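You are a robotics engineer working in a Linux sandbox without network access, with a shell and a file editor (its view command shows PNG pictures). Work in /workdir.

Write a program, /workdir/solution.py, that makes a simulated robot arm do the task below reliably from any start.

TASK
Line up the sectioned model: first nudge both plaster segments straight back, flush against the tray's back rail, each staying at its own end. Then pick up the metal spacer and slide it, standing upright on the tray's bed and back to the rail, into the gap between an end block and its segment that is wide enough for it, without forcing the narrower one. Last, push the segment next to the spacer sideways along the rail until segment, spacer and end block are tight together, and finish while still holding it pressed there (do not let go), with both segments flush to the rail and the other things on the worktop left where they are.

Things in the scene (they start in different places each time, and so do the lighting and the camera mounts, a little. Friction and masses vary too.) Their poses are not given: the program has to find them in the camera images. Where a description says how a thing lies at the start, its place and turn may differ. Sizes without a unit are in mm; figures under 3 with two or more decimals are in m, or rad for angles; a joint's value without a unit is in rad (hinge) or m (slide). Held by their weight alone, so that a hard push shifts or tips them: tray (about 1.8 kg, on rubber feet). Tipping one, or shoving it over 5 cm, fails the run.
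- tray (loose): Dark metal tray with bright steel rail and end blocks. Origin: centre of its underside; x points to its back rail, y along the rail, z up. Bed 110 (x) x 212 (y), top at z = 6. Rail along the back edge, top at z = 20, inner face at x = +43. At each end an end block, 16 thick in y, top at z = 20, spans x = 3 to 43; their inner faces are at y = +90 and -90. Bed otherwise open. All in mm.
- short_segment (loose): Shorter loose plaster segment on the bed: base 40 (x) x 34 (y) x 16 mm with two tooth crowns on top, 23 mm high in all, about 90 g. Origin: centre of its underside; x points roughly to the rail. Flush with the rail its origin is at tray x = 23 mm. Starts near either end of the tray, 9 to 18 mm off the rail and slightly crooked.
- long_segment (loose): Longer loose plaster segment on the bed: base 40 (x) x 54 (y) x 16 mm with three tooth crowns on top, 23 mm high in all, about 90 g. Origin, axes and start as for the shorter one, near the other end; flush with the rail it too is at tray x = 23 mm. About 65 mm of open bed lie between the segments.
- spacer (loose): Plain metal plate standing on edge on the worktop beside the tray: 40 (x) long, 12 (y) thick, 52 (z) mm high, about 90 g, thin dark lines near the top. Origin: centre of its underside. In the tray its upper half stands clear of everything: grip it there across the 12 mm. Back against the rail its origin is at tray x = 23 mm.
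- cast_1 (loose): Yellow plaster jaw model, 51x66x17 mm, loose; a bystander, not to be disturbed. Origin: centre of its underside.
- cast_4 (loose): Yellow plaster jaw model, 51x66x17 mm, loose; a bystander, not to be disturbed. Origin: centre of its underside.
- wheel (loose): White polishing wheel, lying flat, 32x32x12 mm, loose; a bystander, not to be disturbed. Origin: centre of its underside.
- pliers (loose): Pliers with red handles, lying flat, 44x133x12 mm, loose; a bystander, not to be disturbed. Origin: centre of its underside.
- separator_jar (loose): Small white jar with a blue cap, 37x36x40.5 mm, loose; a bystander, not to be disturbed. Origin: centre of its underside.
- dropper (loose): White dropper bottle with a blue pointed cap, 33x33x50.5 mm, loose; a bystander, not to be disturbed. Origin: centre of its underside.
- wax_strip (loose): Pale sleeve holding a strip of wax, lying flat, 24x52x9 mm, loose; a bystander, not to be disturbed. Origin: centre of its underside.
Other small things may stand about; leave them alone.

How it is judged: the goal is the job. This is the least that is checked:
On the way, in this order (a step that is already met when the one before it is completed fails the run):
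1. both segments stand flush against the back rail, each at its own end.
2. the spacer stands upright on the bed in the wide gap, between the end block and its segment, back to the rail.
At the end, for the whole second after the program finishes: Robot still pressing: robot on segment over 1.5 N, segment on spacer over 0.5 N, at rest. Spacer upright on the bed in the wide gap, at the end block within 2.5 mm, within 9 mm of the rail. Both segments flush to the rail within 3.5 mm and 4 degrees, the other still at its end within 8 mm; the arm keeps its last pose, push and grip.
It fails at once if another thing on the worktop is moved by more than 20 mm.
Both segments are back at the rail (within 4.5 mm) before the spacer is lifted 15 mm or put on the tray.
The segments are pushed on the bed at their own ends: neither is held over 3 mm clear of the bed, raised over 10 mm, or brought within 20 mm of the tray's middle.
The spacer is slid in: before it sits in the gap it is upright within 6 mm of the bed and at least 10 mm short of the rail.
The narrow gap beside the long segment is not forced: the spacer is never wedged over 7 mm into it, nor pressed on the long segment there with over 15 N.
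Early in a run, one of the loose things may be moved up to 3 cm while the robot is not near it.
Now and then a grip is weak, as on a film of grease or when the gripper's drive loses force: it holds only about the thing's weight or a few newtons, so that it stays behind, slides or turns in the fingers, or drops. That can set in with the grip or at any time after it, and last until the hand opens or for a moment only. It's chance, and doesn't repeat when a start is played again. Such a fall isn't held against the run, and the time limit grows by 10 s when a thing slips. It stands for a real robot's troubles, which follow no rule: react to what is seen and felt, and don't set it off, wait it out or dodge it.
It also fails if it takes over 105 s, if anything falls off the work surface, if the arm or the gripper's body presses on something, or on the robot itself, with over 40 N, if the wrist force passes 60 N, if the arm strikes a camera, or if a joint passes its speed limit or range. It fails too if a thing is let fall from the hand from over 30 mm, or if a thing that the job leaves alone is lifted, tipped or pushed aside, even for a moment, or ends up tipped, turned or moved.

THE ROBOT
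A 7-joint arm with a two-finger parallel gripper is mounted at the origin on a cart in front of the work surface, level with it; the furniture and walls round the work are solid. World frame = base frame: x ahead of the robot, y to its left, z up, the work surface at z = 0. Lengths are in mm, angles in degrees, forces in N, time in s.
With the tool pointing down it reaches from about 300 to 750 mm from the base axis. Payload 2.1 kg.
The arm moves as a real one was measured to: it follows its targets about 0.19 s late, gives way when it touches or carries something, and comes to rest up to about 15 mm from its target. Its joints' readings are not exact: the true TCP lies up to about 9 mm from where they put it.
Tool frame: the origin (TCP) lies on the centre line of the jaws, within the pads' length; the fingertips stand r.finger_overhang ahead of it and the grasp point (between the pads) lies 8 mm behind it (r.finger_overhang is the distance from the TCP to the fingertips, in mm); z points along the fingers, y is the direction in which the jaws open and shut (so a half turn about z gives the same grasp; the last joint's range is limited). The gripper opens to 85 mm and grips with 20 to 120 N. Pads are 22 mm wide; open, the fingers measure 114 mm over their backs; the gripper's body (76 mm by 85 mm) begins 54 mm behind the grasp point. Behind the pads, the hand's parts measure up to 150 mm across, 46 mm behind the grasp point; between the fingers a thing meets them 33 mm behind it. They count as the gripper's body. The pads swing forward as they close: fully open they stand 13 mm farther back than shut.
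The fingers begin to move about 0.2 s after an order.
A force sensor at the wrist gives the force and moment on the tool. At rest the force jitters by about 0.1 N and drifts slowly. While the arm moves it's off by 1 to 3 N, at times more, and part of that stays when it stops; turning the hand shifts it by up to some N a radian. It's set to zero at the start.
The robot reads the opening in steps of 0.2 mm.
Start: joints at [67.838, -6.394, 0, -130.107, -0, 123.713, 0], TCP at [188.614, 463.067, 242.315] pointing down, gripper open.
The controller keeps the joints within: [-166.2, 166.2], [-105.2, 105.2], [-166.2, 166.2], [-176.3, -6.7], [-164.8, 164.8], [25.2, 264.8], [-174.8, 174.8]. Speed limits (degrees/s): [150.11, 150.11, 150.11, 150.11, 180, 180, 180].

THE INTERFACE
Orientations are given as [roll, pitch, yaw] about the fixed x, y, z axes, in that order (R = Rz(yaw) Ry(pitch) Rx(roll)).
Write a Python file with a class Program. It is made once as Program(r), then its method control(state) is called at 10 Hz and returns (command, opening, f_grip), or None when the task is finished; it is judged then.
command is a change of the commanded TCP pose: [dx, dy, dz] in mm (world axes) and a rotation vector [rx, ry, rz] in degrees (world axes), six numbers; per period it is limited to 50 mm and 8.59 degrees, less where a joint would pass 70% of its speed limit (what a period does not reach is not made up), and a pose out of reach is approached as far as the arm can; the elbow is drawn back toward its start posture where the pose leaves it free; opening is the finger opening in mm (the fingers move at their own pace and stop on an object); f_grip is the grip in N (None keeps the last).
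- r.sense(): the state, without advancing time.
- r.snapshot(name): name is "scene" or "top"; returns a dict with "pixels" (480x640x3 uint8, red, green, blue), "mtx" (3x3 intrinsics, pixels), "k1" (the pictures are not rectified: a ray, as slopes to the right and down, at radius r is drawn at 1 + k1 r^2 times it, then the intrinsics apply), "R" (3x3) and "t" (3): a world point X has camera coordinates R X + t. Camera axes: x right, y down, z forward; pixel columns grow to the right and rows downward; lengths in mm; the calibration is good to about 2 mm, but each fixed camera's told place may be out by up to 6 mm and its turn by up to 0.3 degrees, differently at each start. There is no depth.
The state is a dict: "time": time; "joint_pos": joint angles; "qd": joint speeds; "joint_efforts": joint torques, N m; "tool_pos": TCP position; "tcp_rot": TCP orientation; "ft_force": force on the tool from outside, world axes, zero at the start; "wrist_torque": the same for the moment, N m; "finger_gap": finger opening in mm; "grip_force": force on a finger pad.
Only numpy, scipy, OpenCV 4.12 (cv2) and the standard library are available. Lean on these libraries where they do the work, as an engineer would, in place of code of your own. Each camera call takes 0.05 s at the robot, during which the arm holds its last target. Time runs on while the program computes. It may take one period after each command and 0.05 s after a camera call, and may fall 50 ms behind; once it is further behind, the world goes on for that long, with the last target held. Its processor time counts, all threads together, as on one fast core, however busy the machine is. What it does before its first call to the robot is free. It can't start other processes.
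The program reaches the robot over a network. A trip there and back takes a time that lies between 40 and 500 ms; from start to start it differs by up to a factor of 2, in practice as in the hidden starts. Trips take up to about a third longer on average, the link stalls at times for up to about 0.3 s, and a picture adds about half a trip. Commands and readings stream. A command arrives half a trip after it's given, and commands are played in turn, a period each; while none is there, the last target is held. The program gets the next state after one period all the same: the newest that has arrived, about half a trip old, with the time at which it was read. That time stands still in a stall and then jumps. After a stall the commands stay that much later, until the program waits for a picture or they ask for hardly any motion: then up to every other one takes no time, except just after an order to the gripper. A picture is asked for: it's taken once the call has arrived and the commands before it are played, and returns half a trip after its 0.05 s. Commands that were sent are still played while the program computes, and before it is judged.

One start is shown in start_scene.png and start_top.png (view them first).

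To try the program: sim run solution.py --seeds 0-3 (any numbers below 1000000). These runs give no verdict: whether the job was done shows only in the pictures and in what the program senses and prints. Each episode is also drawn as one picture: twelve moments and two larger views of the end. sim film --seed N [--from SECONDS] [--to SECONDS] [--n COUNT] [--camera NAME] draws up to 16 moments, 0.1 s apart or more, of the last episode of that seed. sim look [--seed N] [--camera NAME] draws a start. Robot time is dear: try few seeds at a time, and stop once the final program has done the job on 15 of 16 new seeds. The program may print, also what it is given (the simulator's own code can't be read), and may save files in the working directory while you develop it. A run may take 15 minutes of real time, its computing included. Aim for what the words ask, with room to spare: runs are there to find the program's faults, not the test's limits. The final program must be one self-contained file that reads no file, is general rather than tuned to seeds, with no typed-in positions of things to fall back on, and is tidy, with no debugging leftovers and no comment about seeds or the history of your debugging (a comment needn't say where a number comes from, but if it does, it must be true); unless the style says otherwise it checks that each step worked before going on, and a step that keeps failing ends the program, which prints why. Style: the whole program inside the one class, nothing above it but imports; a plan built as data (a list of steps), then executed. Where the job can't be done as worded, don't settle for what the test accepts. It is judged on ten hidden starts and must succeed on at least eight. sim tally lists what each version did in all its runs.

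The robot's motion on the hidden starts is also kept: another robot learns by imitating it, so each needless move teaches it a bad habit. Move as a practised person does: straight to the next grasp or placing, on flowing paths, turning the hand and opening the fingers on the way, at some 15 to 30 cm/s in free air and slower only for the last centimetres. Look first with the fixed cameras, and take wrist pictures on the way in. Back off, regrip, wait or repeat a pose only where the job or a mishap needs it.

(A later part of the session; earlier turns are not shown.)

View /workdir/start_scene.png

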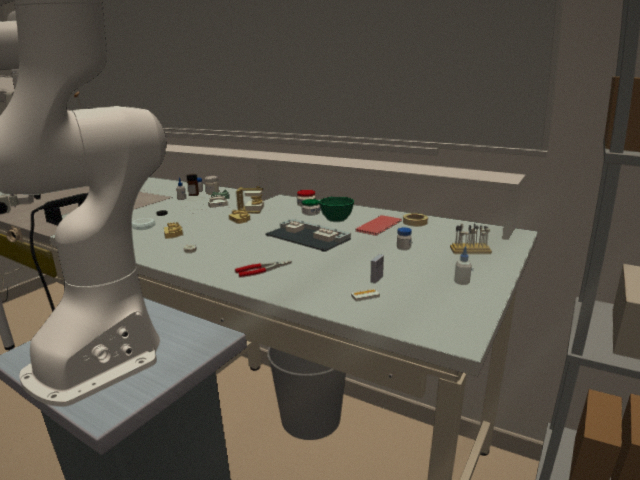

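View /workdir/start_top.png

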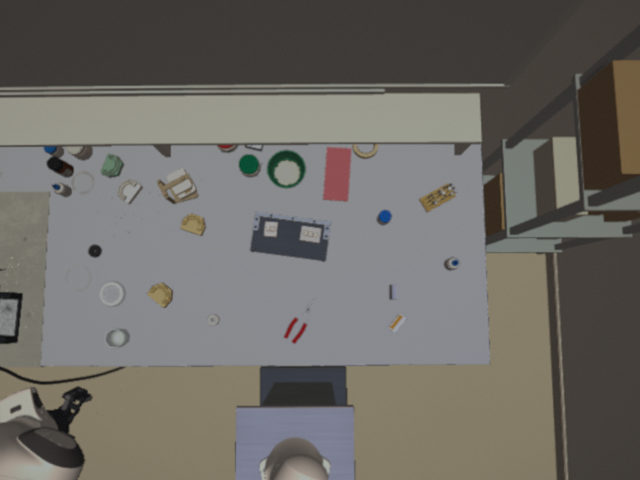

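```bash
cd /workdir; (cat vis.py; cat <<'E'
import pickle,time
class Program(Vis):
    def __init__(s,r):
        s.r=r; s.log=[]; s.pics=[]; s.g=s.run(); s.open=85
    def snap(s,n):
        c=s.r.snapshot(n);c['name']=n;s.pics.append((c,s.r.sense()));return c
    def control(s,st):
        s.st=st
        try: d=next(s.g)
        except StopIteration:
            pickle.dump((s.log,s.pics,s.tray,s.segs),open('/workdir/data/e_%d.pkl'%time.time(),'wb'));return None
        s.cmd=s.cmd+d
        s.log.append((s.tag,s.cmd.copy(),st))
        return [*d[:3],0,0,d[3]],s.open,40
    def go(s,p,n,wait=0):
        a=s.cmd.copy()
        for i in range(1,n+1):
            u=i/n;yield a+(p-a)*(u*u*(3-2*u))-s.cmd
        for i in range(wait): yield np.zeros(4)
    def run(s):
        s.cmd=np.r_[s.st['tool_pos'],s.st['tcp_rot'][2]]
        top=s.snap('top');s.snap('scene')
        t=s.spot_tray(top);s.tray,s.segs,_,_=s.fit_set(top,t,s.spot_segments(top,t))
        T=s.frame(*s.tray[:2],0,s.tray[2]);yaw=s.tray[2]
        P=lambda x,y,z:np.r_[s.apply(T,(x,y,z+11)),yaw]
        s.open=12
        s.tag='go';yield from s.go(P(-38,55,55),24,12)
        s.snap('scene');s.snap('top')
        for ax in range(3):
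            for sg in (1,-1):
                s.tag='ramp%d'%ax
                for i in range(12): yield np.eye(4)[ax]*sg*1.0
                for i in range(6): yield np.zeros(4)
        s.tag='down';f0=s.st['ft_force'][2]
        for i in range(60):
            if s.st['ft_force'][2]-f0>5:break
            yield np.array([0,0,-2.,0])
        s.tag='hold'
        for i in range(8): yield np.zeros(4)
        s.snap('scene')
        s.tag='up'
        for i in range(16): yield np.array([0,0,1.,0])
        for i in range(6): yield np.zeros(4)
        s.snap('scene')
        s.tag='push';f0=s.st['ft_force'][0]
        for i in range(60):
            if s.st['ft_force'][0]-f0<-5:break
            yield np.r_[T[:3,0]*2,0]
        s.tag='hold'
        for i in range(8): yield np.zeros(4)
        s.snap('scene')
        s.tag='back';yield from s.go(P(-38,55,55),10,5)
        s.tag='go2';yield from s.go(P(-38,-200,120),14,10)
        s.snap('scene');s.snap('top')
        s.open=45
        for i in range(8): yield np.zeros(4)
        s.snap('scene')
E
) > exp1.py; sim run exp1.py --seeds 0; mv data/e_* data/exp1.pkl; cat > l1.py <<'E'
import pickle,numpy as np,cv2
np.set_printoptions(precision=1,suppress=True,linewidth=200,floatmode='fixed')
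log,pics,tray,segs=pickle.load(open('data/exp1.pkl','rb'))
for tag,c,s in log: print(tag,'%.2f'%s['time'],c,s['tool_pos']-c[:3],np.r_[s['tcp_rot'][0]%360-180,s['tcp_rot'][1],s['tcp_rot'][2]-c[3]],s['ft_force'],'%.1f'%s['finger_gap'])
im=[cv2.resize(np.clip(c['pixels'][130:290,230:430,::-1]*1.5,0,255).astype(np.uint8),None,fx=4.5,fy=4.5,interpolation=cv2.INTER_CUBIC) for c,s in pics[2:]]
cv2.imwrite('z.png',cv2.vconcat([cv2.hconcat(im[i:i+2]) for i in (0,2,4,6)]))
E
python3 l1.py
```

View /workdir/z.png

```text
seed 0: ran (35.43 s, 0.12 s of it while the program computed)
  peaks (forces smoothed over 0.04 s; joint_speed as a share of its limit): {'wrist_N': 11.78, 'joint_speed': 0.19}
seed 0 drawn, picture: /workdir/pics/film_27_0.png
1 run
go 0.00 [190.3 460.8 240.3  67.4] [-1.8  2.0  0.9] [-0.0  0.1  0.4] [0.0 0.0 0.0] 85.5
go 1.02 [195.4 455.1 237.7  66.2] [-6.9  7.7  3.5] [-0.0  0.1  1.6] [ 0.2  0.0 -0.1] 85.5
go 1.12 [203.5 446.0 233.6  64.3] [-15.0  16.8   7.5] [-0.0  0.1  3.5] [-0.0  0.1 -0.1] 85.5
go 1.22 [214.4 433.8 228.2  61.8] [-25.9  29.0  13.0] [0.0 0.1 6.1] [-0.0  0.0 -0.1] 85.5
go 1.32 [227.7 419.0 221.5  58.7] [-39.2  43.8  19.6] [-0.0  0.1  9.2] [-0.1 -0.0 -0.0] 85.5
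go 1.42 [243.1 401.7 213.8  55.0] [-54.3  60.6  27.0] [ 0.0  0.2 12.7] [-0.5  0.5 -0.3] 82.0
go 1.49 [260.3 382.4 205.1  51.0] [-70.2  78.2  34.5] [ 0.0  0.3 16.5] [-0.3  0.8  0.2] 72.0
go 1.60 [279.1 361.4 195.7  46.6] [-84.2  93.8  40.5] [ 0.1  0.7 19.8] [-0.7  1.3  0.6] 56.5
go 1.72 [299.0 339.1 185.7  41.9] [-93.8 106.9  44.3] [ 0.1  1.1 22.2] [-0.1  2.0  0.1] 38.7
go 1.80 [319.9 315.7 175.3  37.0] [-104.3  121.0   49.0] [ 0.2  1.3 25.0] [-1.3  1.4 -0.3] 25.5
go 1.91 [341.4 291.7 164.5  32.0] [-109.8  129.4   51.4] [ 0.3  1.4 26.6] [0.4 0.0 0.3] 12.2
go 2.02 [363.2 267.3 153.6  26.9] [-111.7  132.9   52.8] [ 0.4  1.5 27.3] [ 0.9  0.6 -0.6] 12.0
go 2.12 [385.0 242.9 142.7  21.8] [-116.6  138.7   55.9] [ 0.4  1.5 28.7] [-0.5 -0.3  1.2] 12.0
go 2.21 [406.4 218.9 131.9  16.7] [-121.1  143.2   58.6] [ 0.3  1.5 29.8] [-1.7 -0.3  0.2] 12.0
go 2.32 [427.3 195.5 121.4  11.9] [-121.1  142.0   59.3] [ 0.3  1.4 29.8] [-0.3  2.3  2.0] 12.0
go 2.42 [447.3 173.2 111.4   7.2] [-121.6  139.7   60.9] [ 0.4  1.2 29.6] [0.8 0.5 0.1] 12.0
go 2.52 [466.0 152.2 102.0   2.8] [-120.4  135.3   61.9] [ 0.5  1.0 29.0] [-0.8 -0.8 -0.6] 12.0
go 2.61 [483.3 132.9  93.4  -1.3] [-118.8  131.2   62.3] [ 0.5  0.8 28.4] [ 0.0 -0.8 -0.6] 12.0
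go 2.72 [498.7 115.6  85.6  -4.9] [-111.9  120.6   59.2] [ 0.3  0.6 26.7] [ 1.7  1.8 -1.5] 12.0
go 2.82 [512.0 100.8  79.0  -8.0] [-106.3  109.5   54.6] [ 0.0  0.4 25.0] [ 0.9  0.0 -0.4] 12.0
go 2.92 [522.8  88.6  73.5 -10.5] [-99.3  97.6  49.3] [-0.1  0.4 22.8] [ 2.2 -0.9 -0.6] 12.0
go 3.02 [531.0  79.5  69.4 -12.4] [-89.5  84.9  43.9] [-0.1  0.4 20.2] [-0.3 -3.3  1.7] 12.0
go 3.11 [536.1  73.8  66.9 -13.6] [-78.4  72.1  38.3] [-0.0  0.4 17.4] [ 2.1  0.5 -0.2] 12.0
go 3.23 [537.9  71.8  66.0 -14.1] [-61.0  52.7  29.6] [-0.1  0.4 13.2] [ 0.8 -2.4  0.2] 12.0
go 3.32 [537.9  71.8  66.0 -14.1] [-47.4  37.7  22.5] [-0.2  0.5 10.0] [ 2.2 -3.0 -0.4] 12.0
go 3.42 [537.9  71.8  66.0 -14.1] [-34.3  23.1  15.5] [-0.3  0.5  7.0] [-0.5 -1.4  0.7] 12.0
go 3.52 [537.9  71.8  66.0 -14.1] [-23.5  10.5   9.6] [-0.5  0.5  4.5] [ 1.8 -0.5 -1.1] 12.0
go 3.61 [537.9  71.8  66.0 -14.1] [-15.7   1.6   5.4] [-0.7  0.5  2.9] [ 1.0 -0.9 -1.7] 12.0
go 3.72 [537.9  71.8  66.0 -14.1] [-9.6 -4.4  1.8] [-0.9  0.4  1.6] [ 0.8 -1.6 -0.3] 12.0
go 3.82 [537.9  71.8  66.0 -14.1] [-7.0 -5.6  0.0] [-0.9  0.5  1.1] [ 1.4 -1.1 -0.3] 12.0
go 3.92 [537.9  71.8  66.0 -14.1] [-6.1 -4.2 -0.5] [-0.7  0.5  0.9] [ 0.9 -0.8 -0.6] 12.0
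go 4.03 [537.9  71.8  66.0 -14.1] [-5.9 -2.1 -0.6] [-0.5  0.6  0.7] [ 0.5 -0.4  0.1] 12.0
go 4.12 [537.9  71.8  66.0 -14.1] [-5.8 -1.0 -0.7] [-0.4  0.6  0.6] [ 0.9 -1.0 -0.0] 12.0
go 4.22 [537.9  71.8  66.0 -14.1] [-5.8 -0.3 -1.0] [-0.2  0.7  0.5] [ 0.9 -1.0  0.1] 12.0
go 4.32 [537.9  71.8  66.0 -14.1] [-5.8 -0.0 -1.2] [-0.1  0.8  0.4] [ 0.8 -0.8 -0.1] 12.0
go 4.42 [537.9  71.8  66.0 -14.1] [-5.7  0.1 -1.5] [0.0 0.8 0.3] [ 0.6 -0.8 -0.1] 12.0
ramp0 4.50 [538.9  71.8  66.0 -14.1] [-6.7  0.0 -1.6] [0.0 0.9 0.3] [ 0.8 -0.9 -0.1] 12.0
ramp0 5.53 [539.9  71.8  66.0 -14.1] [-7.3  0.1 -2.4] [0.0 0.9 0.3] [ 0.7 -1.0 -0.1] 12.0
ramp0 5.64 [540.9  71.8  66.0 -14.1] [-8.3  0.1 -2.4] [0.0 0.9 0.3] [ 0.7 -0.9 -0.1] 12.0
ramp0 5.73 [541.9  71.8  66.0 -14.1] [-9.3  0.1 -2.4] [0.0 0.9 0.3] [ 0.7 -0.9  0.1] 12.0
ramp0 5.83 [542.9  71.8  66.0 -14.1] [-10.3   0.2  -2.4] [0.0 0.9 0.3] [ 0.7 -1.0 -0.0] 12.0
ramp0 5.93 [543.9  71.8  66.0 -14.1] [-11.0   0.3  -2.2] [0.0 0.9 0.3] [ 0.9 -0.8  0.1] 12.0
ramp0 6.03 [544.9  71.8  66.0 -14.1] [-11.2   0.4  -1.8] [0.1 0.9 0.3] [ 0.7 -0.8 -0.0] 12.0
ramp0 6.13 [545.9  71.8  66.0 -14.1] [-11.4   0.4  -1.4] [0.1 0.8 0.3] [ 0.4 -0.8 -0.1] 12.0
ramp0 6.24 [546.9  71.8  66.0 -14.1] [-11.3   0.3  -0.9] [0.1 0.7 0.3] [ 0.4 -0.9 -0.0] 12.0
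ramp0 6.31 [547.9  71.8  66.0 -14.1] [-11.7   0.3  -0.5] [0.2 0.7 0.3] [ 0.4 -1.1 -0.1] 12.0
ramp0 6.43 [548.9  71.8  66.0 -14.1] [-11.6   0.2   0.1] [0.2 0.6 0.3] [ 0.4 -0.9 -0.1] 12.0
ramp0 6.54 [549.9  71.8  66.0 -14.1] [-11.6   0.3   0.6] [0.2 0.5 0.3] [ 0.4 -1.1 -0.0] 12.0
ramp0 6.62 [549.9  71.8  66.0 -14.1] [-10.8   0.3   0.8] [0.3 0.5 0.3] [ 0.4 -0.8  0.1] 12.0
ramp0 6.73 [549.9  71.8  66.0 -14.1] [-9.6  0.3  0.8] [0.3 0.4 0.3] [ 0.6 -0.9  0.1] 12.0
ramp0 6.83 [549.9  71.8  66.0 -14.1] [-8.5  0.3  0.7] [0.3 0.4 0.3] [ 0.6 -0.9  0.1] 12.0
ramp0 6.94 [549.9  71.8  66.0 -14.1] [-7.3  0.3  0.6] [0.3 0.3 0.3] [ 0.6 -0.7  0.1] 12.0
ramp0 7.04 [549.9  71.8  66.0 -14.1] [-6.2  0.3  0.5] [0.3 0.3 0.3] [ 0.7 -0.9  0.1] 12.0
ramp0 7.13 [549.9  71.8  66.0 -14.1] [-5.5  0.3  0.3] [0.3 0.3 0.3] [ 0.5 -0.7  0.2] 12.0
ramp0 7.23 [548.9  71.8  66.0 -14.1] [-4.2  0.3  0.2] [0.3 0.3 0.3] [ 0.7 -0.6 -0.0] 12.0
ramp0 7.33 [547.9  71.8  66.0 -14.1] [-3.1  0.3  0.1] [0.3 0.3 0.3] [ 0.8 -0.7  0.0] 12.0
ramp0 7.43 [546.9  71.8  66.0 -14.1] [-2.1  0.3  0.1] [0.3 0.3 0.3] [ 0.7 -0.8  0.0] 12.0
ramp0 7.53 [545.9  71.8  66.0 -14.1] [-1.1  0.3  0.0] [0.3 0.3 0.3] [ 0.7 -0.8 -0.1] 12.0
ramp0 7.64 [544.9  71.8  66.0 -14.1] [-0.1  0.3 -0.0] [0.3 0.3 0.3] [ 0.7 -0.8 -0.1] 12.0
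ramp0 7.72 [543.9  71.8  66.0 -14.1] [ 0.9  0.3 -0.1] [0.3 0.3 0.3] [ 0.8 -0.7 -0.0] 12.0
ramp0 7.83 [542.9  71.8  66.0 -14.1] [ 1.8  0.4 -0.2] [0.3 0.3 0.3] [ 0.7 -0.7  0.0] 12.0
ramp0 7.93 [541.9  71.8  66.0 -14.1] [ 2.8  0.5 -0.2] [0.3 0.3 0.3] [ 0.8 -0.6  0.0] 12.0
ramp0 8.04 [540.9  71.8  66.0 -14.1] [ 3.7  0.7 -0.3] [0.2 0.3 0.3] [ 0.7 -0.7 -0.1] 12.0
ramp0 8.12 [539.9  71.8  66.0 -14.1] [ 4.7  0.8 -0.3] [0.2 0.3 0.3] [ 0.7 -0.8  0.0] 12.0
ramp0 8.22 [538.9  71.8  66.0 -14.1] [ 5.6  0.9 -0.4] [0.2 0.3 0.3] [ 0.7 -0.8  0.1] 12.0
ramp0 8.33 [537.9  71.8  66.0 -14.1] [ 6.4  1.0 -0.6] [0.2 0.3 0.3] [ 0.8 -1.2  0.2] 12.0
ramp0 8.43 [537.9  71.8  66.0 -14.1] [ 5.9  1.0 -0.9] [0.2 0.4 0.3] [ 0.7 -1.0  0.2] 12.0
ramp0 8.53 [537.9  71.8  66.0 -14.1] [ 5.0  1.0 -1.6] [0.2 0.5 0.3] [ 0.8 -0.6 -0.1] 12.0
ramp0 8.63 [537.9  71.8  66.0 -14.1] [ 4.1  0.9 -2.2] [0.1 0.6 0.3] [ 0.9 -1.3 -0.4] 12.0
ramp0 8.72 [537.9  71.8  66.0 -14.1] [ 3.3  1.0 -2.8] [0.1 0.7 0.3] [ 1.1 -0.8  0.2] 12.0
ramp0 8.83 [537.9  71.8  66.0 -14.1] [ 2.4  1.0 -3.4] [0.0 0.7 0.3] [ 0.7 -0.8 -0.3] 12.0
ramp0 8.93 [537.9  71.8  66.0 -14.1] [ 1.8  1.0 -3.8] [0.0 0.8 0.3] [ 0.4 -0.8  0.0] 12.0
ramp1 9.03 [537.9  72.8  66.0 -14.1] [ 1.7 -0.0 -3.9] [0.0 0.8 0.3] [ 0.8 -0.9  0.2] 12.0
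ramp1 9.12 [537.9  73.8  66.0 -14.1] [ 1.7 -1.0 -3.9] [0.0 0.8 0.3] [ 0.7 -0.8  0.2] 12.0
ramp1 9.22 [537.9  74.8  66.0 -14.1] [ 1.6 -2.1 -3.9] [0.0 0.8 0.3] [ 0.7 -1.0  0.1] 12.0
ramp1 9.32 [537.9  75.8  66.0 -14.1] [ 1.6 -3.1 -4.0] [0.0 0.8 0.3] [ 0.7 -0.8  0.1] 12.0
ramp1 9.43 [537.9  76.8  66.0 -14.1] [ 1.6 -4.1 -4.0] [0.0 0.8 0.3] [ 0.8 -0.9  0.1] 12.0
ramp1 9.53 [537.9  77.8  66.0 -14.1] [ 1.6 -4.7 -4.0] [0.0 0.8 0.2] [ 0.9 -1.0 -0.1] 12.0
ramp1 9.64 [537.9  78.8  66.0 -14.1] [ 1.4 -4.8 -4.0] [0.0 0.8 0.2] [ 1.2 -1.3  0.2] 12.0
ramp1 9.72 [537.9  79.8  66.0 -14.1] [ 1.3 -4.9 -4.1] [0.0 0.8 0.3] [ 0.6 -0.9 -0.3] 12.0
ramp1 9.83 [537.9  80.8  66.0 -14.1] [ 1.1 -4.9 -4.1] [0.0 0.9 0.3] [ 0.8 -0.9  0.2] 12.0
ramp1 9.92 [537.9  81.8  66.0 -14.1] [ 1.0 -5.1 -4.1] [0.0 0.9 0.3] [ 0.7 -0.8 -0.1] 12.0
ramp1 10.03 [537.9  82.8  66.0 -14.1] [ 0.8 -5.0 -4.1] [0.0 0.9 0.3] [ 0.8 -0.6 -0.3] 12.0
ramp1 10.12 [537.9  83.8  66.0 -14.1] [ 0.7 -5.2 -4.1] [0.0 0.9 0.3] [ 0.8 -0.7 -0.2] 12.0
ramp1 10.22 [537.9  83.8  66.0 -14.1] [ 0.5 -4.2 -4.1] [0.0 0.9 0.3] [ 0.4 -0.7  0.1] 12.0
ramp1 10.32 [537.9  83.8  66.0 -14.1] [ 0.4 -3.2 -4.2] [0.0 0.9 0.3] [ 0.9 -1.0  0.0] 12.0
ramp1 10.44 [537.9  83.8  66.0 -14.1] [ 0.2 -2.1 -4.2] [0.0 0.9 0.3] [ 0.6 -0.6  0.1] 12.0
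ramp1 10.53 [537.9  83.8  66.0 -14.1] [ 0.1 -1.2 -4.2] [0.0 0.9 0.3] [ 0.9 -1.0  0.1] 12.0
ramp1 10.61 [537.9  83.8  66.0 -14.1] [-0.1 -0.5 -4.2] [0.0 0.9 0.3] [ 0.8 -1.2 -0.0] 12.0
ramp1 10.73 [537.9  83.8  66.0 -14.1] [-0.2  0.5 -4.2] [0.0 0.9 0.3] [ 0.9 -1.0  0.0] 12.0
ramp1 10.83 [537.9  82.8  66.0 -14.1] [-0.3  1.9 -4.2] [0.0 0.9 0.3] [ 0.6 -1.0  0.0] 12.0
ramp1 10.91 [537.9  81.8  66.0 -14.1] [-0.3  3.0 -4.2] [-0.0  0.9  0.3] [ 0.9 -0.9  0.1] 12.0
ramp1 11.03 [537.9  80.8  66.0 -14.1] [-0.3  3.9 -4.2] [-0.0  0.9  0.3] [ 0.8 -1.0  0.1] 12.0
ramp1 11.13 [537.9  79.8  66.0 -14.1] [-0.3  4.7 -4.2] [-0.0  0.9  0.3] [ 0.7 -1.1  0.0] 12.0
ramp1 11.24 [537.9  78.8  66.0 -14.1] [-0.3  5.7 -4.2] [-0.0  0.9  0.3] [ 0.7 -0.9 -0.1] 12.0
ramp1 11.34 [537.9  77.8  66.0 -14.1] [-0.2  6.5 -4.3] [-0.0  0.9  0.2] [ 0.6 -0.8 -0.1] 12.0
ramp1 11.43 [537.9  76.8  66.0 -14.1] [-0.2  7.0 -4.2] [-0.0  0.9  0.2] [ 0.8 -0.9 -0.3] 12.0
ramp1 11.53 [537.9  75.8  66.0 -14.1] [-0.0  7.0 -4.3] [-0.0  0.9  0.1] [ 0.6 -1.0 -0.1] 12.0
ramp1 11.64 [537.9  74.8  66.0 -14.1] [ 0.2  6.8 -4.2] [-0.0  0.9  0.0] [ 0.7 -1.1  0.5] 12.0
ramp1 11.73 [537.9  73.8  66.0 -14.1] [ 0.3  6.9 -4.3] [-0.1  0.9 -0.0] [ 1.1 -1.1  0.2] 12.0
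ramp1 11.84 [537.9  72.8  66.0 -14.1] [ 0.5  6.8 -4.3] [-0.1  0.9 -0.1] [ 0.6 -1.0 -0.0] 12.0
ramp1 11.93 [537.9  71.8  66.0 -14.1] [ 0.6  7.0 -4.3] [-0.1  0.9 -0.2] [ 1.0 -1.0  0.1] 12.0
ramp1 12.04 [537.9  71.8  66.0 -14.1] [ 0.7  6.0 -4.3] [-0.1  0.9 -0.3] [ 0.7 -0.9 -0.2] 12.0
ramp1 12.13 [537.9  71.8  66.0 -14.1] [ 0.9  5.1 -4.3] [-0.1  0.8 -0.3] [ 0.8 -0.8 -0.2] 12.0
ramp1 12.22 [537.9  71.8  66.0 -14.1] [ 1.0  4.3 -4.3] [-0.1  0.8 -0.4] [ 0.7 -0.7  0.1] 12.0
ramp1 12.33 [537.9  71.8  66.0 -14.1] [ 1.1  3.3 -4.3] [-0.1  0.8 -0.5] [ 0.8 -0.5  0.2] 12.0
ramp1 12.43 [537.9  71.8  66.0 -14.1] [ 1.2  2.3 -4.3] [-0.1  0.8 -0.5] [ 0.5 -0.6  0.2] 12.0
ramp1 12.53 [537.9  71.8  66.0 -14.1] [ 1.3  1.6 -4.3] [-0.1  0.8 -0.6] [ 0.7 -0.5 -0.0] 12.0
ramp2 12.62 [537.9  71.8  67.0 -14.1] [ 1.4  1.2 -5.3] [-0.1  0.8 -0.6] [ 0.8 -0.7  0.1] 12.0
ramp2 12.72 [537.9  71.8  68.0 -14.1] [ 1.4  1.2 -6.3] [-0.1  0.8 -0.6] [ 0.8 -0.7  0.1] 12.0
ramp2 12.82 [537.9  71.8  69.0 -14.1] [ 1.4  1.3 -7.3] [-0.1  0.8 -0.6] [ 0.7 -0.7 -0.1] 12.0
ramp2 12.93 [537.9  71.8  70.0 -14.1] [ 1.4  1.5 -8.3] [-0.1  0.8 -0.6] [ 0.8 -0.7 -0.0] 12.0
ramp2 13.02 [537.9  71.8  71.0 -14.1] [ 1.3  1.5 -9.3] [-0.1  0.8 -0.6] [ 0.9 -0.8  0.0] 12.0
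ramp2 13.12 [537.9  71.8  72.0 -14.1] [  1.3   1.5 -10.3] [-0.1  0.8 -0.6] [ 0.8 -0.8  0.1] 12.0
ramp2 13.23 [537.9  71.8  73.0 -14.1] [  1.3   1.4 -11.3] [-0.1  0.8 -0.6] [ 0.9 -0.7 -0.0] 12.0
ramp2 13.34 [537.9  71.8  74.0 -14.1] [  1.4   1.4 -12.2] [-0.1  0.8 -0.5] [ 0.8 -0.8  0.0] 12.0
ramp2 13.43 [537.9  71.8  75.0 -14.1] [  1.6   1.5 -12.8] [-0.1  0.8 -0.5] [ 0.5 -0.6  0.2] 12.0
ramp2 13.53 [537.9  71.8  76.0 -14.1] [  2.0   1.5 -13.0] [-0.1  0.7 -0.5] [ 0.6 -0.3 -0.3] 12.0
ramp2 13.63 [537.9  71.8  77.0 -14.1] [  2.5   1.6 -13.0] [-0.0  0.6 -0.5] [ 0.5 -0.8 -0.2] 12.0
ramp2 13.73 [537.9  71.8  78.0 -14.1] [  3.0   1.7 -12.9] [ 0.0  0.5 -0.5] [ 0.6 -0.7  0.0] 12.0
ramp2 13.83 [537.9  71.8  78.0 -14.1] [  3.5   1.8 -11.9] [ 0.1  0.4 -0.5] [ 0.4 -1.1 -0.0] 12.0
ramp2 13.94 [537.9  71.8  78.0 -14.1] [  4.0   1.9 -10.9] [ 0.1  0.3 -0.5] [ 0.3 -0.8 -0.1] 12.0
ramp2 14.02 [537.9  71.8  78.0 -14.1] [  4.3   1.9 -10.2] [ 0.1  0.3 -0.5] [ 0.4 -0.8  0.1] 12.0
ramp2 14.12 [537.9  71.8  78.0 -14.1] [ 4.8  2.0 -9.2] [ 0.2  0.2 -0.5] [ 0.6 -0.7 -0.0] 12.0
ramp2 14.23 [537.9  71.8  78.0 -14.1] [ 5.2  2.1 -8.2] [ 0.2  0.1 -0.5] [ 0.6 -0.8 -0.0] 12.0
ramp2 14.33 [537.9  71.8  78.0 -14.1] [ 5.6  2.1 -7.4] [ 0.3 -0.0 -0.5] [ 0.7 -0.8  0.2] 12.0
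ramp2 14.43 [537.9  71.8  77.0 -14.1] [ 5.8  2.2 -6.0] [ 0.3 -0.0 -0.5] [ 0.7 -0.9 -0.2] 12.0
ramp2 14.54 [537.9  71.8  76.0 -14.1] [ 5.9  2.2 -4.9] [ 0.3 -0.1 -0.5] [ 0.7 -1.0 -0.0] 12.0
ramp2 14.63 [537.9  71.8  75.0 -14.1] [ 5.9  2.2 -3.9] [ 0.3 -0.1 -0.4] [ 0.7 -1.0 -0.1] 12.0
ramp2 14.73 [537.9  71.8  74.0 -14.1] [ 5.9  2.2 -2.9] [ 0.3 -0.1 -0.4] [ 0.7 -0.9  0.0] 12.0
ramp2 14.82 [537.9  71.8  73.0 -14.1] [ 5.9  2.2 -1.9] [ 0.3 -0.1 -0.4] [ 0.7 -0.9 -0.1] 12.0
ramp2 14.93 [537.9  71.8  72.0 -14.1] [ 5.8  2.2 -1.0] [ 0.3 -0.0 -0.4] [ 0.8 -1.0 -0.1] 12.0
ramp2 15.03 [537.9  71.8  71.0 -14.1] [ 5.5  2.1 -0.2] [ 0.3 -0.0 -0.4] [ 0.6 -1.0 -0.1] 12.0
ramp2 15.13 [537.9  71.8  70.0 -14.1] [5.0 2.0 0.5] [ 0.3  0.0 -0.4] [ 0.3 -0.7  0.0] 12.0
ramp2 15.22 [537.9  71.8  69.0 -14.1] [4.5 2.0 1.1] [ 0.2  0.1 -0.4] [ 0.8 -0.9 -0.0] 12.0
ramp2 15.33 [537.9  71.8  68.0 -14.1] [3.9 1.9 1.7] [ 0.2  0.1 -0.4] [ 0.6 -0.8 -0.2] 12.0
ramp2 15.43 [537.9  71.8  67.0 -14.1] [3.3 1.8 2.3] [ 0.2  0.2 -0.4] [ 0.8 -0.9 -0.0] 12.0
ramp2 15.53 [537.9  71.8  66.0 -14.1] [2.8 1.7 2.9] [ 0.2  0.3 -0.4] [ 0.6 -1.0 -0.1] 12.0
ramp2 15.62 [537.9  71.8  66.0 -14.1] [2.3 1.6 2.6] [ 0.1  0.3 -0.4] [ 1.2 -0.8  0.1] 12.0
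ramp2 15.74 [537.9  71.8  66.0 -14.1] [1.7 1.5 2.1] [ 0.1  0.4 -0.4] [ 1.2 -0.8  0.2] 12.0
ramp2 15.83 [537.9  71.8  66.0 -14.1] [1.2 1.4 1.8] [ 0.1  0.4 -0.4] [ 1.0 -0.7  0.1] 12.0
ramp2 15.92 [537.9  71.8  66.0 -14.1] [0.7 1.4 1.5] [ 0.1  0.5 -0.4] [ 1.0 -0.7 -0.2] 12.0
ramp2 16.03 [537.9  71.8  66.0 -14.1] [0.1 1.3 1.1] [ 0.1  0.5 -0.4] [ 1.0 -0.9  0.2] 12.0
ramp2 16.13 [537.9  71.8  66.0 -14.1] [-0.3  1.2  0.8] [ 0.0  0.6 -0.4] [ 0.8 -0.8 -0.0] 12.0
down 16.23 [537.9  71.8  64.0 -14.1] [-0.5  1.2  2.7] [ 0.0  0.6 -0.4] [ 0.8 -0.8 -0.0] 12.0
down 16.32 [537.9  71.8  62.0 -14.1] [-0.5  1.2  4.6] [ 0.0  0.6 -0.4] [ 0.7 -0.8  0.1] 12.0
down 16.40 [537.9  71.8  60.0 -14.1] [-0.5  1.2  6.6] [ 0.0  0.6 -0.4] [ 0.7 -0.9  0.1] 12.0
down 16.53 [537.9  71.8  58.0 -14.1] [-0.5  1.2  8.6] [ 0.0  0.6 -0.4] [ 0.7 -0.8  0.1] 12.0
down 16.62 [537.9  71.8  56.0 -14.1] [-0.5  1.2 10.6] [ 0.0  0.6 -0.4] [ 0.8 -0.8  0.2] 12.0
down 16.73 [537.9  71.8  54.0 -14.1] [-0.6  1.2 12.5] [ 0.0  0.6 -0.4] [ 0.8 -0.5  0.3] 12.0
down 16.81 [537.9  71.8  52.0 -14.1] [-1.0  1.1 14.0] [ 0.0  0.7 -0.4] [ 0.8 -0.7  0.3] 12.0
down 16.93 [537.9  71.8  50.0 -14.1] [-1.7  1.0 14.2] [-0.0  0.8 -0.4] [ 1.2 -1.2  0.1] 12.0
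down 17.02 [537.9  71.8  48.0 -14.1] [-1.9  0.9 14.6] [-0.1  0.8 -0.4] [ 0.7 -1.0  0.4] 12.0
down 17.11 [537.9  71.8  46.0 -14.1] [-2.1  0.9 14.6] [-0.1  0.9 -0.4] [ 0.8 -0.6  0.9] 12.0
down 17.23 [537.9  71.8  44.0 -14.1] [-2.2  0.8 13.8] [-0.1  0.9 -0.4] [ 0.9 -1.1  0.1] 12.0
down 17.33 [537.9  71.8  42.0 -14.1] [-2.2  0.8 13.6] [-0.1  0.9 -0.4] [ 0.8 -0.9 -0.1] 12.0
down 17.43 [537.9  71.8  40.0 -14.1] [-2.2  0.8 13.6] [-0.1  0.9 -0.4] [ 0.6 -1.0 -0.4] 12.0
down 17.54 [537.9  71.8  38.0 -14.1] [-2.3  0.7 13.5] [-0.1  0.9 -0.4] [ 0.8 -0.6 -0.3] 12.0
down 17.62 [537.9  71.8  36.0 -14.1] [-2.3  0.7 13.8] [-0.1  0.9 -0.4] [ 0.8 -0.4 -0.4] 12.0
down 17.73 [537.9  71.8  34.0 -14.1] [-2.4  0.7 13.7] [-0.1  0.9 -0.4] [ 0.5 -0.6 -0.1] 12.0
down 17.82 [537.9  71.8  32.0 -14.1] [-2.4  0.6 13.9] [-0.1  0.9 -0.4] [ 1.0 -0.8  0.2] 12.0
down 17.93 [537.9  71.8  30.0 -14.1] [-2.5  0.6 13.7] [-0.1  0.9 -0.4] [ 0.7 -0.5  0.4] 12.0
down 18.03 [537.9  71.8  28.0 -14.1] [-2.6  0.6 13.7] [-0.2  0.9 -0.4] [ 0.5 -0.9  0.2] 12.0
down 18.12 [537.9  71.8  26.0 -14.1] [-2.7  0.5 13.9] [-0.2  0.9 -0.4] [ 0.6 -0.8 -0.0] 12.0
down 18.23 [537.9  71.8  24.0 -14.1] [-2.8  0.5 13.9] [-0.2  0.8 -0.4] [ 0.5 -1.4  0.0] 12.0
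down 18.32 [537.9  71.8  22.0 -14.1] [-2.9  0.5 13.9] [-0.2  0.8 -0.4] [ 1.0 -0.8  0.5] 12.0
down 18.43 [537.9  71.8  20.0 -14.1] [-3.0  0.4 13.9] [-0.2  0.8 -0.4] [ 0.4 -0.7  0.5] 12.0
down 18.53 [537.9  71.8  18.0 -14.1] [-3.1  0.4 13.7] [-0.2  0.8 -0.4] [ 0.5 -0.9  0.5] 12.0
down 18.63 [537.9  71.8  16.0 -14.1] [-3.2  0.3 13.7] [-0.2  0.8 -0.4] [ 0.6 -0.5 -0.1] 12.0
down 18.73 [537.9  71.8  14.0 -14.1] [-3.4  0.3 13.9] [-0.2  0.8 -0.4] [ 0.7 -0.7  0.1] 12.0
down 18.82 [537.9  71.8  12.0 -14.1] [-3.5  0.3 13.9] [-0.2  0.8 -0.4] [ 0.7 -0.1  0.1] 12.0
down 18.93 [537.9  71.8  10.0 -14.1] [-3.7  0.2 13.9] [-0.2  0.8 -0.4] [ 1.1 -0.9  0.1] 12.0
down 19.01 [537.9  71.8   8.0 -14.1] [-3.8  0.2 14.3] [-0.2  0.8 -0.4] [ 0.6 -1.2 -0.2] 12.0
down 19.14 [537.9  71.8   6.0 -14.1] [-4.0  0.1 13.6] [-0.2  0.8 -0.4] [ 0.5 -1.1  0.2] 12.0
down 19.22 [537.9  71.8   4.0 -14.1] [-4.2  0.1 14.1] [-0.2  0.8 -0.4] [ 0.4 -0.7  0.5] 12.0
hold 19.34 [537.9  71.8   4.0 -14.1] [-4.2  0.1 12.7] [-0.2  0.8 -0.4] [-3.1 -1.4  6.4] 12.0
hold 19.43 [537.9  71.8   4.0 -14.1] [-4.2  0.1 12.7] [-0.2  0.8 -0.4] [-3.1 -1.2  6.6] 12.0
hold 19.53 [537.9  71.8   4.0 -14.1] [-4.2  0.1 12.7] [-0.2  0.8 -0.4] [-3.0 -1.3  6.6] 12.0
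hold 19.63 [537.9  71.8   4.0 -14.1] [-4.2  0.1 12.7] [-0.2  0.8 -0.4] [-2.6 -1.1  7.0] 12.0
hold 19.72 [537.9  71.8   4.0 -14.1] [-4.2  0.1 12.7] [-0.2  0.8 -0.4] [-2.9 -1.2  8.2] 12.0
hold 19.84 [537.9  71.8   4.0 -14.1] [-4.2  0.1 12.7] [-0.2  0.8 -0.4] [-2.8 -1.1  8.3] 12.0
hold 19.93 [537.9  71.8   4.0 -14.1] [-4.2  0.1 12.6] [-0.2  0.8 -0.4] [-2.9 -1.1  8.2] 12.0
hold 20.03 [537.9  71.8   4.0 -14.1] [-4.2  0.1 12.6] [-0.2  0.8 -0.4] [-2.8 -1.3  8.3] 12.0
up 20.12 [537.9  71.8   5.0 -14.1] [-4.2  0.1 11.6] [-0.2  0.8 -0.4] [-2.9 -1.2  8.3] 12.0
up 20.73 [537.9  71.8   6.0 -14.1] [-4.2  0.1 10.6] [-0.2  0.8 -0.4] [-2.9 -1.1  8.3] 12.0
up 20.83 [537.9  71.8   7.0 -14.1] [-4.2  0.1  9.6] [-0.2  0.8 -0.4] [-2.9 -1.2  8.5] 12.0
up 20.94 [537.9  71.8   8.0 -14.1] [-4.2  0.1  8.6] [-0.2  0.8 -0.4] [-2.8 -1.3  8.3] 12.0
up 21.02 [537.9  71.8   9.0 -14.1] [-4.2  0.1  7.6] [-0.2  0.8 -0.4] [-2.9 -1.1  8.4] 12.0
up 21.13 [537.9  71.8  10.0 -14.1] [-4.2  0.1  6.6] [-0.2  0.8 -0.4] [-2.8 -1.2  8.2] 12.0
up 21.24 [537.9  71.8  11.0 -14.1] [-4.2  0.1  5.6] [-0.2  0.8 -0.4] [-2.9 -1.2  8.3] 12.0
up 21.34 [537.9  71.8  12.0 -14.1] [-4.2  0.1  4.6] [-0.2  0.8 -0.4] [-2.8 -1.2  8.3] 12.0
up 21.44 [537.9  71.8  13.0 -14.1] [-4.2  0.1  3.6] [-0.2  0.8 -0.4] [-2.9 -1.2  8.4] 12.0
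up 21.54 [537.9  71.8  14.0 -14.1] [-4.2  0.1  2.6] [-0.2  0.8 -0.4] [-2.8 -1.2  8.3] 12.0
up 21.65 [537.9  71.8  15.0 -14.1] [-4.2  0.1  1.6] [-0.2  0.8 -0.4] [-2.8 -1.1  8.3] 12.0
up 21.75 [537.9  71.8  16.0 -14.1] [-4.2  0.1  0.6] [-0.2  0.8 -0.4] [-2.8 -1.0  8.3] 12.0
up 21.84 [537.9  71.8  17.0 -14.1] [-4.2  0.1 -0.3] [-0.2  0.8 -0.4] [-2.7 -1.2  8.0] 12.0
up 21.94 [537.9  71.8  18.0 -14.1] [-4.2  0.1 -1.3] [-0.2  0.8 -0.4] [-2.7 -1.1  7.4] 12.0
up 22.03 [537.9  71.8  19.0 -14.1] [-4.2  0.1 -2.3] [-0.2  0.8 -0.4] [-2.5 -1.1  6.9] 12.0
up 22.13 [537.9  71.8  20.0 -14.1] [-4.2  0.1 -3.3] [-0.2  0.8 -0.4] [-2.5 -1.2  6.3] 12.0
up 22.23 [537.9  71.8  20.0 -14.1] [-4.2  0.1 -3.3] [-0.2  0.8 -0.4] [-2.5 -1.1  5.7] 12.0
up 22.34 [537.9  71.8  20.0 -14.1] [-4.2  0.1 -3.2] [-0.2  0.8 -0.4] [-2.2 -1.1  5.1] 12.0
up 22.44 [537.9  71.8  20.0 -14.1] [-4.2  0.1 -3.2] [-0.2  0.8 -0.4] [-2.2 -1.1  4.5] 12.0
up 22.52 [537.9  71.8  20.0 -14.1] [-4.2  0.1 -3.2] [-0.2  0.8 -0.4] [-2.2 -1.1  4.0] 12.0
up 22.64 [537.9  71.8  20.0 -14.1] [-4.1  0.1 -3.2] [-0.2  0.8 -0.4] [-2.1 -1.1  3.7] 12.0
up 22.74 [537.9  71.8  20.0 -14.1] [-4.1  0.1 -3.2] [-0.2  0.8 -0.4] [-2.1 -1.2  3.7] 12.0
push 22.85 [539.8  71.3  20.0 -14.1] [-6.1  0.6 -3.2] [-0.2  0.8 -0.4] [-2.1 -1.1  3.7] 12.0
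push 23.41 [541.7  70.8  20.0 -14.1] [-8.0  1.0 -3.2] [-0.2  0.8 -0.4] [-2.2 -1.1  3.7] 12.0
push 23.51 [543.7  70.4  20.0 -14.1] [-10.0   1.5  -3.2] [-0.2  0.8 -0.4] [-2.1 -1.1  3.7] 12.0
push 23.62 [545.6  69.9  20.0 -14.1] [-11.9   2.0  -3.2] [-0.2  0.8 -0.4] [-2.2 -1.1  3.6] 12.0
push 23.72 [547.6  69.4  20.0 -14.1] [-13.8   2.5  -3.2] [-0.2  0.8 -0.4] [-2.2 -0.8  3.7] 12.0
push 23.79 [549.5  68.9  20.0 -14.1] [-15.8   3.0  -3.2] [-0.2  0.8 -0.4] [-2.3 -0.7  3.6] 12.0
push 23.91 [551.4  68.4  20.0 -14.1] [-17.5   3.4  -3.1] [-0.2  0.8 -0.4] [-0.3 -0.8  0.7] 12.0
push 24.01 [553.4  67.9  20.0 -14.1] [-17.4   3.6  -1.9] [-0.1  0.6 -0.5] [ 0.3 -0.6  0.1] 12.0
push 24.06 [555.3  67.4  20.0 -14.1] [-17.8   3.7  -1.0] [-0.1  0.4 -0.5] [ 0.5 -0.5 -0.5] 12.0
push 24.06 [557.3  67.0  20.0 -14.1] [-19.8   4.2  -1.0] [-0.1  0.4 -0.5] [ 0.5 -0.5 -0.5] 12.0
push 24.30 [559.2  66.5  20.0 -14.1] [-15.9   3.2   1.6] [ 0.1 -0.0 -0.7] [ 0.9 -0.8  0.1] 12.0
push 24.41 [561.1  66.0  20.0 -14.1] [-15.7   3.3   1.6] [ 0.1 -0.1 -0.7] [ 0.6 -0.8  0.3] 12.0
push 24.51 [563.1  65.5  20.0 -14.1] [-16.3   3.6   1.2] [ 0.1 -0.2 -0.8] [ 0.5 -1.1  0.3] 12.0
push 24.62 [565.0  65.0  20.0 -14.1] [-17.3   3.9   0.7] [ 0.1 -0.2 -0.8] [ 0.8 -0.5  0.2] 12.0
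push 24.71 [567.0  64.5  20.0 -14.1] [-17.9   4.3   0.6] [ 0.2 -0.3 -0.8] [ 0.2 -0.8  0.0] 12.0
push 24.78 [568.9  64.0  20.0 -14.1] [-18.3   4.6   0.7] [ 0.2 -0.4 -0.9] [ 0.1 -0.7  0.2] 12.0
push 24.91 [570.8  63.6  20.0 -14.1] [-17.4   4.6   0.7] [ 0.2 -0.5 -0.9] [ 0.4 -0.5 -0.1] 12.0
push 25.00 [572.8  63.1  20.0 -14.1] [-17.3   4.6   0.7] [ 0.3 -0.6 -1.0] [ 0.3 -1.1 -0.1] 12.0
push 25.12 [574.7  62.6  20.0 -14.1] [-16.8   4.6   0.5] [ 0.3 -0.7 -1.0] [ 0.2 -0.9  0.1] 12.0
push 25.20 [576.7  62.1  20.0 -14.1] [-17.3   4.7   0.5] [ 0.3 -0.7 -1.0] [ 0.5 -1.0  0.6] 12.0
push 25.31 [578.6  61.6  20.0 -14.1] [-17.2   4.7   0.5] [ 0.3 -0.7 -1.0] [ 0.3 -0.9  0.6] 12.0
push 25.40 [580.5  61.1  20.0 -14.1] [-17.4   4.8   0.5] [ 0.3 -0.7 -1.0] [ 0.2 -0.6  0.4] 12.0
push 25.52 [582.5  60.6  20.0 -14.1] [-17.1   4.7   0.5] [ 0.3 -0.7 -1.0] [ 0.6 -1.1 -0.1] 12.0
push 25.61 [584.4  60.2  20.0 -14.1] [-18.2   4.9   0.4] [ 0.3 -0.6 -0.9] [-1.4 -0.5  1.5] 12.0
push 25.71 [586.4  59.7  20.0 -14.1] [-20.1   5.2   0.5] [ 0.2 -0.4 -0.9] [-2.4 -0.3  1.8] 12.0
push 25.81 [588.3  59.2  20.0 -14.1] [-22.0   5.6   0.5] [ 0.1 -0.2 -0.9] [-3.0 -0.3  2.0] 12.0
push 25.91 [590.2  58.7  20.0 -14.1] [-23.8   5.8   0.6] [ 0.0  0.0 -0.8] [-3.8 -0.2  2.3] 12.0
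push 26.01 [592.2  58.2  20.0 -14.1] [-25.7   6.0   0.6] [-0.0  0.2 -0.8] [-4.7 -0.2  2.7] 12.0
push 26.09 [594.1  57.7  20.0 -14.1] [-27.6   6.3   0.7] [-0.1  0.4 -0.8] [-5.2  0.0  3.0] 12.0
push 26.21 [596.1  57.2  20.0 -14.1] [-29.4   6.7   0.7] [-0.2  0.6 -0.7] [-6.2  0.1  3.1] 12.0
push 26.31 [598.0  56.8  20.0 -14.1] [-31.3   7.2   0.8] [-0.2  0.8 -0.7] [-7.0  0.3  3.3] 12.0
hold 26.40 [598.0  56.8  20.0 -14.1] [-31.2   7.1   0.8] [-0.3  1.0 -0.7] [-7.7  0.3  3.8] 12.0
hold 26.50 [598.0  56.8  20.0 -14.1] [-31.1   7.1   0.9] [-0.4  1.3 -0.6] [-8.7  0.7  4.2] 12.0
hold 26.60 [598.0  56.8  20.0 -14.1] [-31.0   7.0   0.9] [-0.4  1.5 -0.6] [-9.7  0.9  4.6] 12.0
hold 26.71 [598.0  56.8  20.0 -14.1] [-30.9   7.0   0.9] [-0.5  1.7 -0.6] [-10.4   1.0   4.6] 12.0
hold 26.80 [598.0  56.8  20.0 -14.1] [-29.4   6.6   0.9] [-0.5  1.7 -0.6] [-9.6  0.8  4.5] 12.0
hold 26.91 [598.0  56.8  20.0 -14.1] [-26.7   6.0   0.9] [-0.4  1.6 -0.6] [-9.3  1.5  4.1] 12.0
hold 26.92 [598.0  56.8  20.0 -14.1] [-26.5   6.0   0.9] [-0.4  1.6 -0.6] [-9.1  1.3  4.2] 12.0
hold 26.92 [598.0  56.8  20.0 -14.1] [-26.5   6.0   0.9] [-0.4  1.6 -0.6] [-9.1  1.3  4.2] 12.0
back 27.21 [596.3  57.2  21.3 -14.1] [-22.3   5.0  -0.4] [-0.5  1.7 -0.7] [-9.3  1.0  4.3] 12.0
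back 27.85 [591.7  58.3  24.8 -14.1] [-17.7   3.8  -3.9] [-0.5  1.7 -0.7] [-9.2  1.0  4.4] 12.0
back 27.95 [585.0  60.0  29.9 -14.1] [-11.0   2.1  -9.1] [-0.5  1.7 -0.7] [-9.1  0.9  4.5] 12.0
back 28.05 [576.8  62.1  36.2 -14.1] [ -2.8   0.1 -15.4] [-0.5  1.7 -0.7] [-9.2  1.0  4.4] 12.0
back 28.15 [567.9  64.3  43.0 -14.1] [  6.1  -2.1 -22.2] [-0.5  1.7 -0.7] [-9.0  0.8  4.2] 12.0
back 28.25 [559.0  66.5  49.8 -14.1] [ 15.0  -4.3 -29.0] [-0.5  1.7 -0.7] [-8.9  0.4  4.2] 12.0
back 28.35 [550.8  68.6  56.1 -14.1] [ 23.1  -6.3 -35.2] [-0.5  1.7 -0.7] [-8.7 -0.1  4.2] 12.0
back 28.42 [544.1  70.2  61.2 -14.1] [ 29.8  -8.0 -40.4] [-0.5  1.7 -0.7] [-7.1 -0.3  2.8] 12.0
back 28.42 [539.5  71.4  64.7 -14.1] [ 34.4  -9.1 -43.9] [-0.5  1.7 -0.7] [-7.1 -0.3  2.8] 12.0
back 28.42 [537.9  71.8  66.0 -14.1] [ 36.0  -9.5 -45.1] [-0.5  1.7 -0.7] [-7.1 -0.3  2.8] 12.0
back 28.73 [537.9  71.8  66.0 -14.1] [ 33.5  -7.2 -33.7] [-0.1  1.1 -0.5] [ 0.5 -0.6 -0.2] 12.0
back 28.84 [537.9  71.8  66.0 -14.1] [ 30.1  -5.5 -25.8] [ 0.1  0.8 -0.3] [ 0.2 -1.6  0.1] 12.0
back 28.94 [537.9  71.8  66.0 -14.1] [ 27.2  -5.0 -21.2] [ 0.2  0.7 -0.3] [ 1.2 -0.4  0.6] 12.0
back 29.05 [537.9  71.8  66.0 -14.1] [ 22.2  -4.4 -18.2] [ 0.2  0.7 -0.2] [ 1.2 -0.7  0.3] 12.0
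back 29.14 [537.9  71.8  66.0 -14.1] [ 16.9  -3.3 -15.3] [ 0.2  0.8 -0.0] [ 1.6 -1.2  0.2] 12.0
go2 29.23 [537.0  68.2  66.9 -14.1] [ 12.8   1.5 -12.7] [0.3 0.8 0.1] [ 0.6 -1.8 -0.6] 12.0
go2 29.33 [534.4  58.1  69.6 -14.1] [ 11.3  12.6 -11.7] [0.3 0.8 0.1] [ 0.8 -0.6  1.0] 12.0
go2 29.45 [530.5  42.6  73.7 -14.1] [ 12.5  28.6 -13.2] [0.3 0.7 0.2] [ 0.5 -0.7  0.4] 12.0
go2 29.54 [525.6  22.8  78.9 -14.1] [ 16.5  48.3 -17.8] [0.3 0.7 0.2] [ 0.6 -0.5 -0.0] 12.0
go2 29.64 [519.8  -0.3  85.0 -14.1] [ 21.7  71.3 -24.1] [0.3 0.8 0.2] [ 0.7 -0.6 -0.3] 12.0
go2 29.75 [513.5 -25.6  91.6 -14.1] [ 27.6  96.5 -31.0] [0.3 0.8 0.2] [ 0.9 -0.4  0.1] 12.0
go2 29.84 [506.9 -51.9  98.5 -14.1] [ 33.8 122.6 -38.0] [0.3 0.8 0.1] [ 1.0 -0.1 -0.2] 12.0
go2 29.96 [500.3 -78.2 105.4 -14.1] [ 38.9 144.4 -44.1] [ 0.2  0.9 -0.2] [ 1.3  1.1 -0.7] 12.0
go2 30.06 [ 494.0 -103.4  112.0  -14.1] [ 43.3 158.1 -48.4] [ 0.1  0.8 -0.5] [0.6 0.1 0.0] 12.0
go2 30.15 [ 488.2 -126.5  118.1  -14.1] [ 46.8 163.8 -50.7] [ 0.0  0.6 -0.6] [-0.3 -0.1  0.4] 12.0
go2 30.15 [ 483.2 -146.4  123.3  -14.1] [ 51.8 183.7 -55.9] [ 0.0  0.6 -0.6] [-0.3 -0.1  0.4] 12.0
go2 30.34 [ 479.4 -161.9  127.4  -14.1] [ 48.5 149.6 -48.2] [-0.1 -0.0 -0.8] [ 1.3 -0.4 -1.2] 12.0
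go2 30.45 [ 476.8 -172.0  130.1  -14.1] [ 44.8 128.8 -43.1] [-0.2 -0.4 -0.8] [ 0.6 -1.1 -0.7] 12.0
go2 30.53 [ 475.9 -175.6  131.0  -14.1] [ 39.9 109.9 -38.0] [-0.3 -0.5 -0.9] [ 0.6 -3.3  1.1] 12.0
go2 30.65 [ 475.9 -175.6  131.0  -14.1] [ 32.9  86.6 -30.9] [-0.3 -0.6 -0.9] [-0.1 -1.1 -0.5] 12.0
go2 30.76 [ 475.9 -175.6  131.0  -14.1] [ 26.7  66.5 -24.9] [-0.4 -0.5 -0.8] [ 0.2  0.4 -0.0] 12.0
go2 30.83 [ 475.9 -175.6  131.0  -14.1] [ 22.5  51.2 -20.8] [-0.4 -0.5 -0.8] [ 1.9 -0.0 -0.2] 12.0
go2 30.94 [ 475.9 -175.6  131.0  -14.1] [ 16.0  29.3 -15.1] [-0.4 -0.6 -0.8] [ 0.5 -2.1  2.2] 12.0
go2 31.02 [ 475.9 -175.6  131.0  -14.1] [ 11.2  14.9 -11.5] [-0.4 -0.6 -0.8] [ 0.6 -1.3 -0.6] 12.0
go2 31.14 [ 475.9 -175.6  131.0  -14.1] [ 6.3  1.7 -7.9] [-0.4 -0.6 -0.9] [-0.0 -1.6  0.7] 12.0
go2 31.26 [ 475.9 -175.6  131.0  -14.1] [ 4.5 -3.0 -6.3] [-0.4 -0.6 -0.9] [ 0.6 -0.9 -0.1] 12.0
go2 31.35 [ 475.9 -175.6  131.0  -14.1] [ 4.4 -3.1 -6.1] [-0.4 -0.6 -0.8] [ 0.8 -0.8 -0.0] 12.0
go2 31.46 [ 475.9 -175.6  131.0  -14.1] [ 4.6 -2.2 -6.2] [-0.4 -0.6 -0.7] [ 0.6 -0.6  0.3] 12.0
go2 31.55 [ 475.9 -175.6  131.0  -14.1] [ 4.9 -1.4 -6.2] [-0.3 -0.6 -0.6] [ 0.9 -0.7  0.3] 12.0
go2 31.66 [ 475.9 -175.6  131.0  -14.1] [ 5.1 -0.7 -6.2] [-0.3 -0.6 -0.6] [ 0.8 -0.6  0.1] 12.0
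go2 32.79 [ 475.9 -175.6  131.0  -14.1] [ 5.1 -0.5 -6.4] [-0.2 -0.6 -0.6] [ 0.7 -0.9  0.3] 12.0
go2 32.91 [ 475.9 -175.6  131.0  -14.1] [ 5.1 -0.5 -6.4] [-0.2 -0.6 -0.6] [ 0.8 -0.8  0.1] 12.0
go2 33.02 [ 475.9 -175.6  131.0  -14.1] [ 5.1 -0.5 -6.4] [-0.2 -0.6 -0.6] [ 0.7 -0.8  0.2] 12.0
go2 33.12 [ 475.9 -175.6  131.0  -14.1] [ 5.1 -0.5 -6.4] [-0.2 -0.6 -0.6] [ 0.9 -0.8  0.2] 12.0
go2 33.23 [ 475.9 -175.6  131.0  -14.1] [ 5.1 -0.4 -6.4] [-0.2 -0.6 -0.6] [ 1.0 -0.8  0.2] 15.5
go2 33.32 [ 475.9 -175.6  131.0  -14.1] [ 5.1 -0.4 -6.4] [-0.1 -0.6 -0.6] [ 0.8 -0.9  0.3] 29.0
go2 33.42 [ 475.9 -175.6  131.0  -14.1] [ 5.2 -0.3 -6.5] [-0.1 -0.6 -0.6] [ 0.8 -0.9  0.3] 43.7
```

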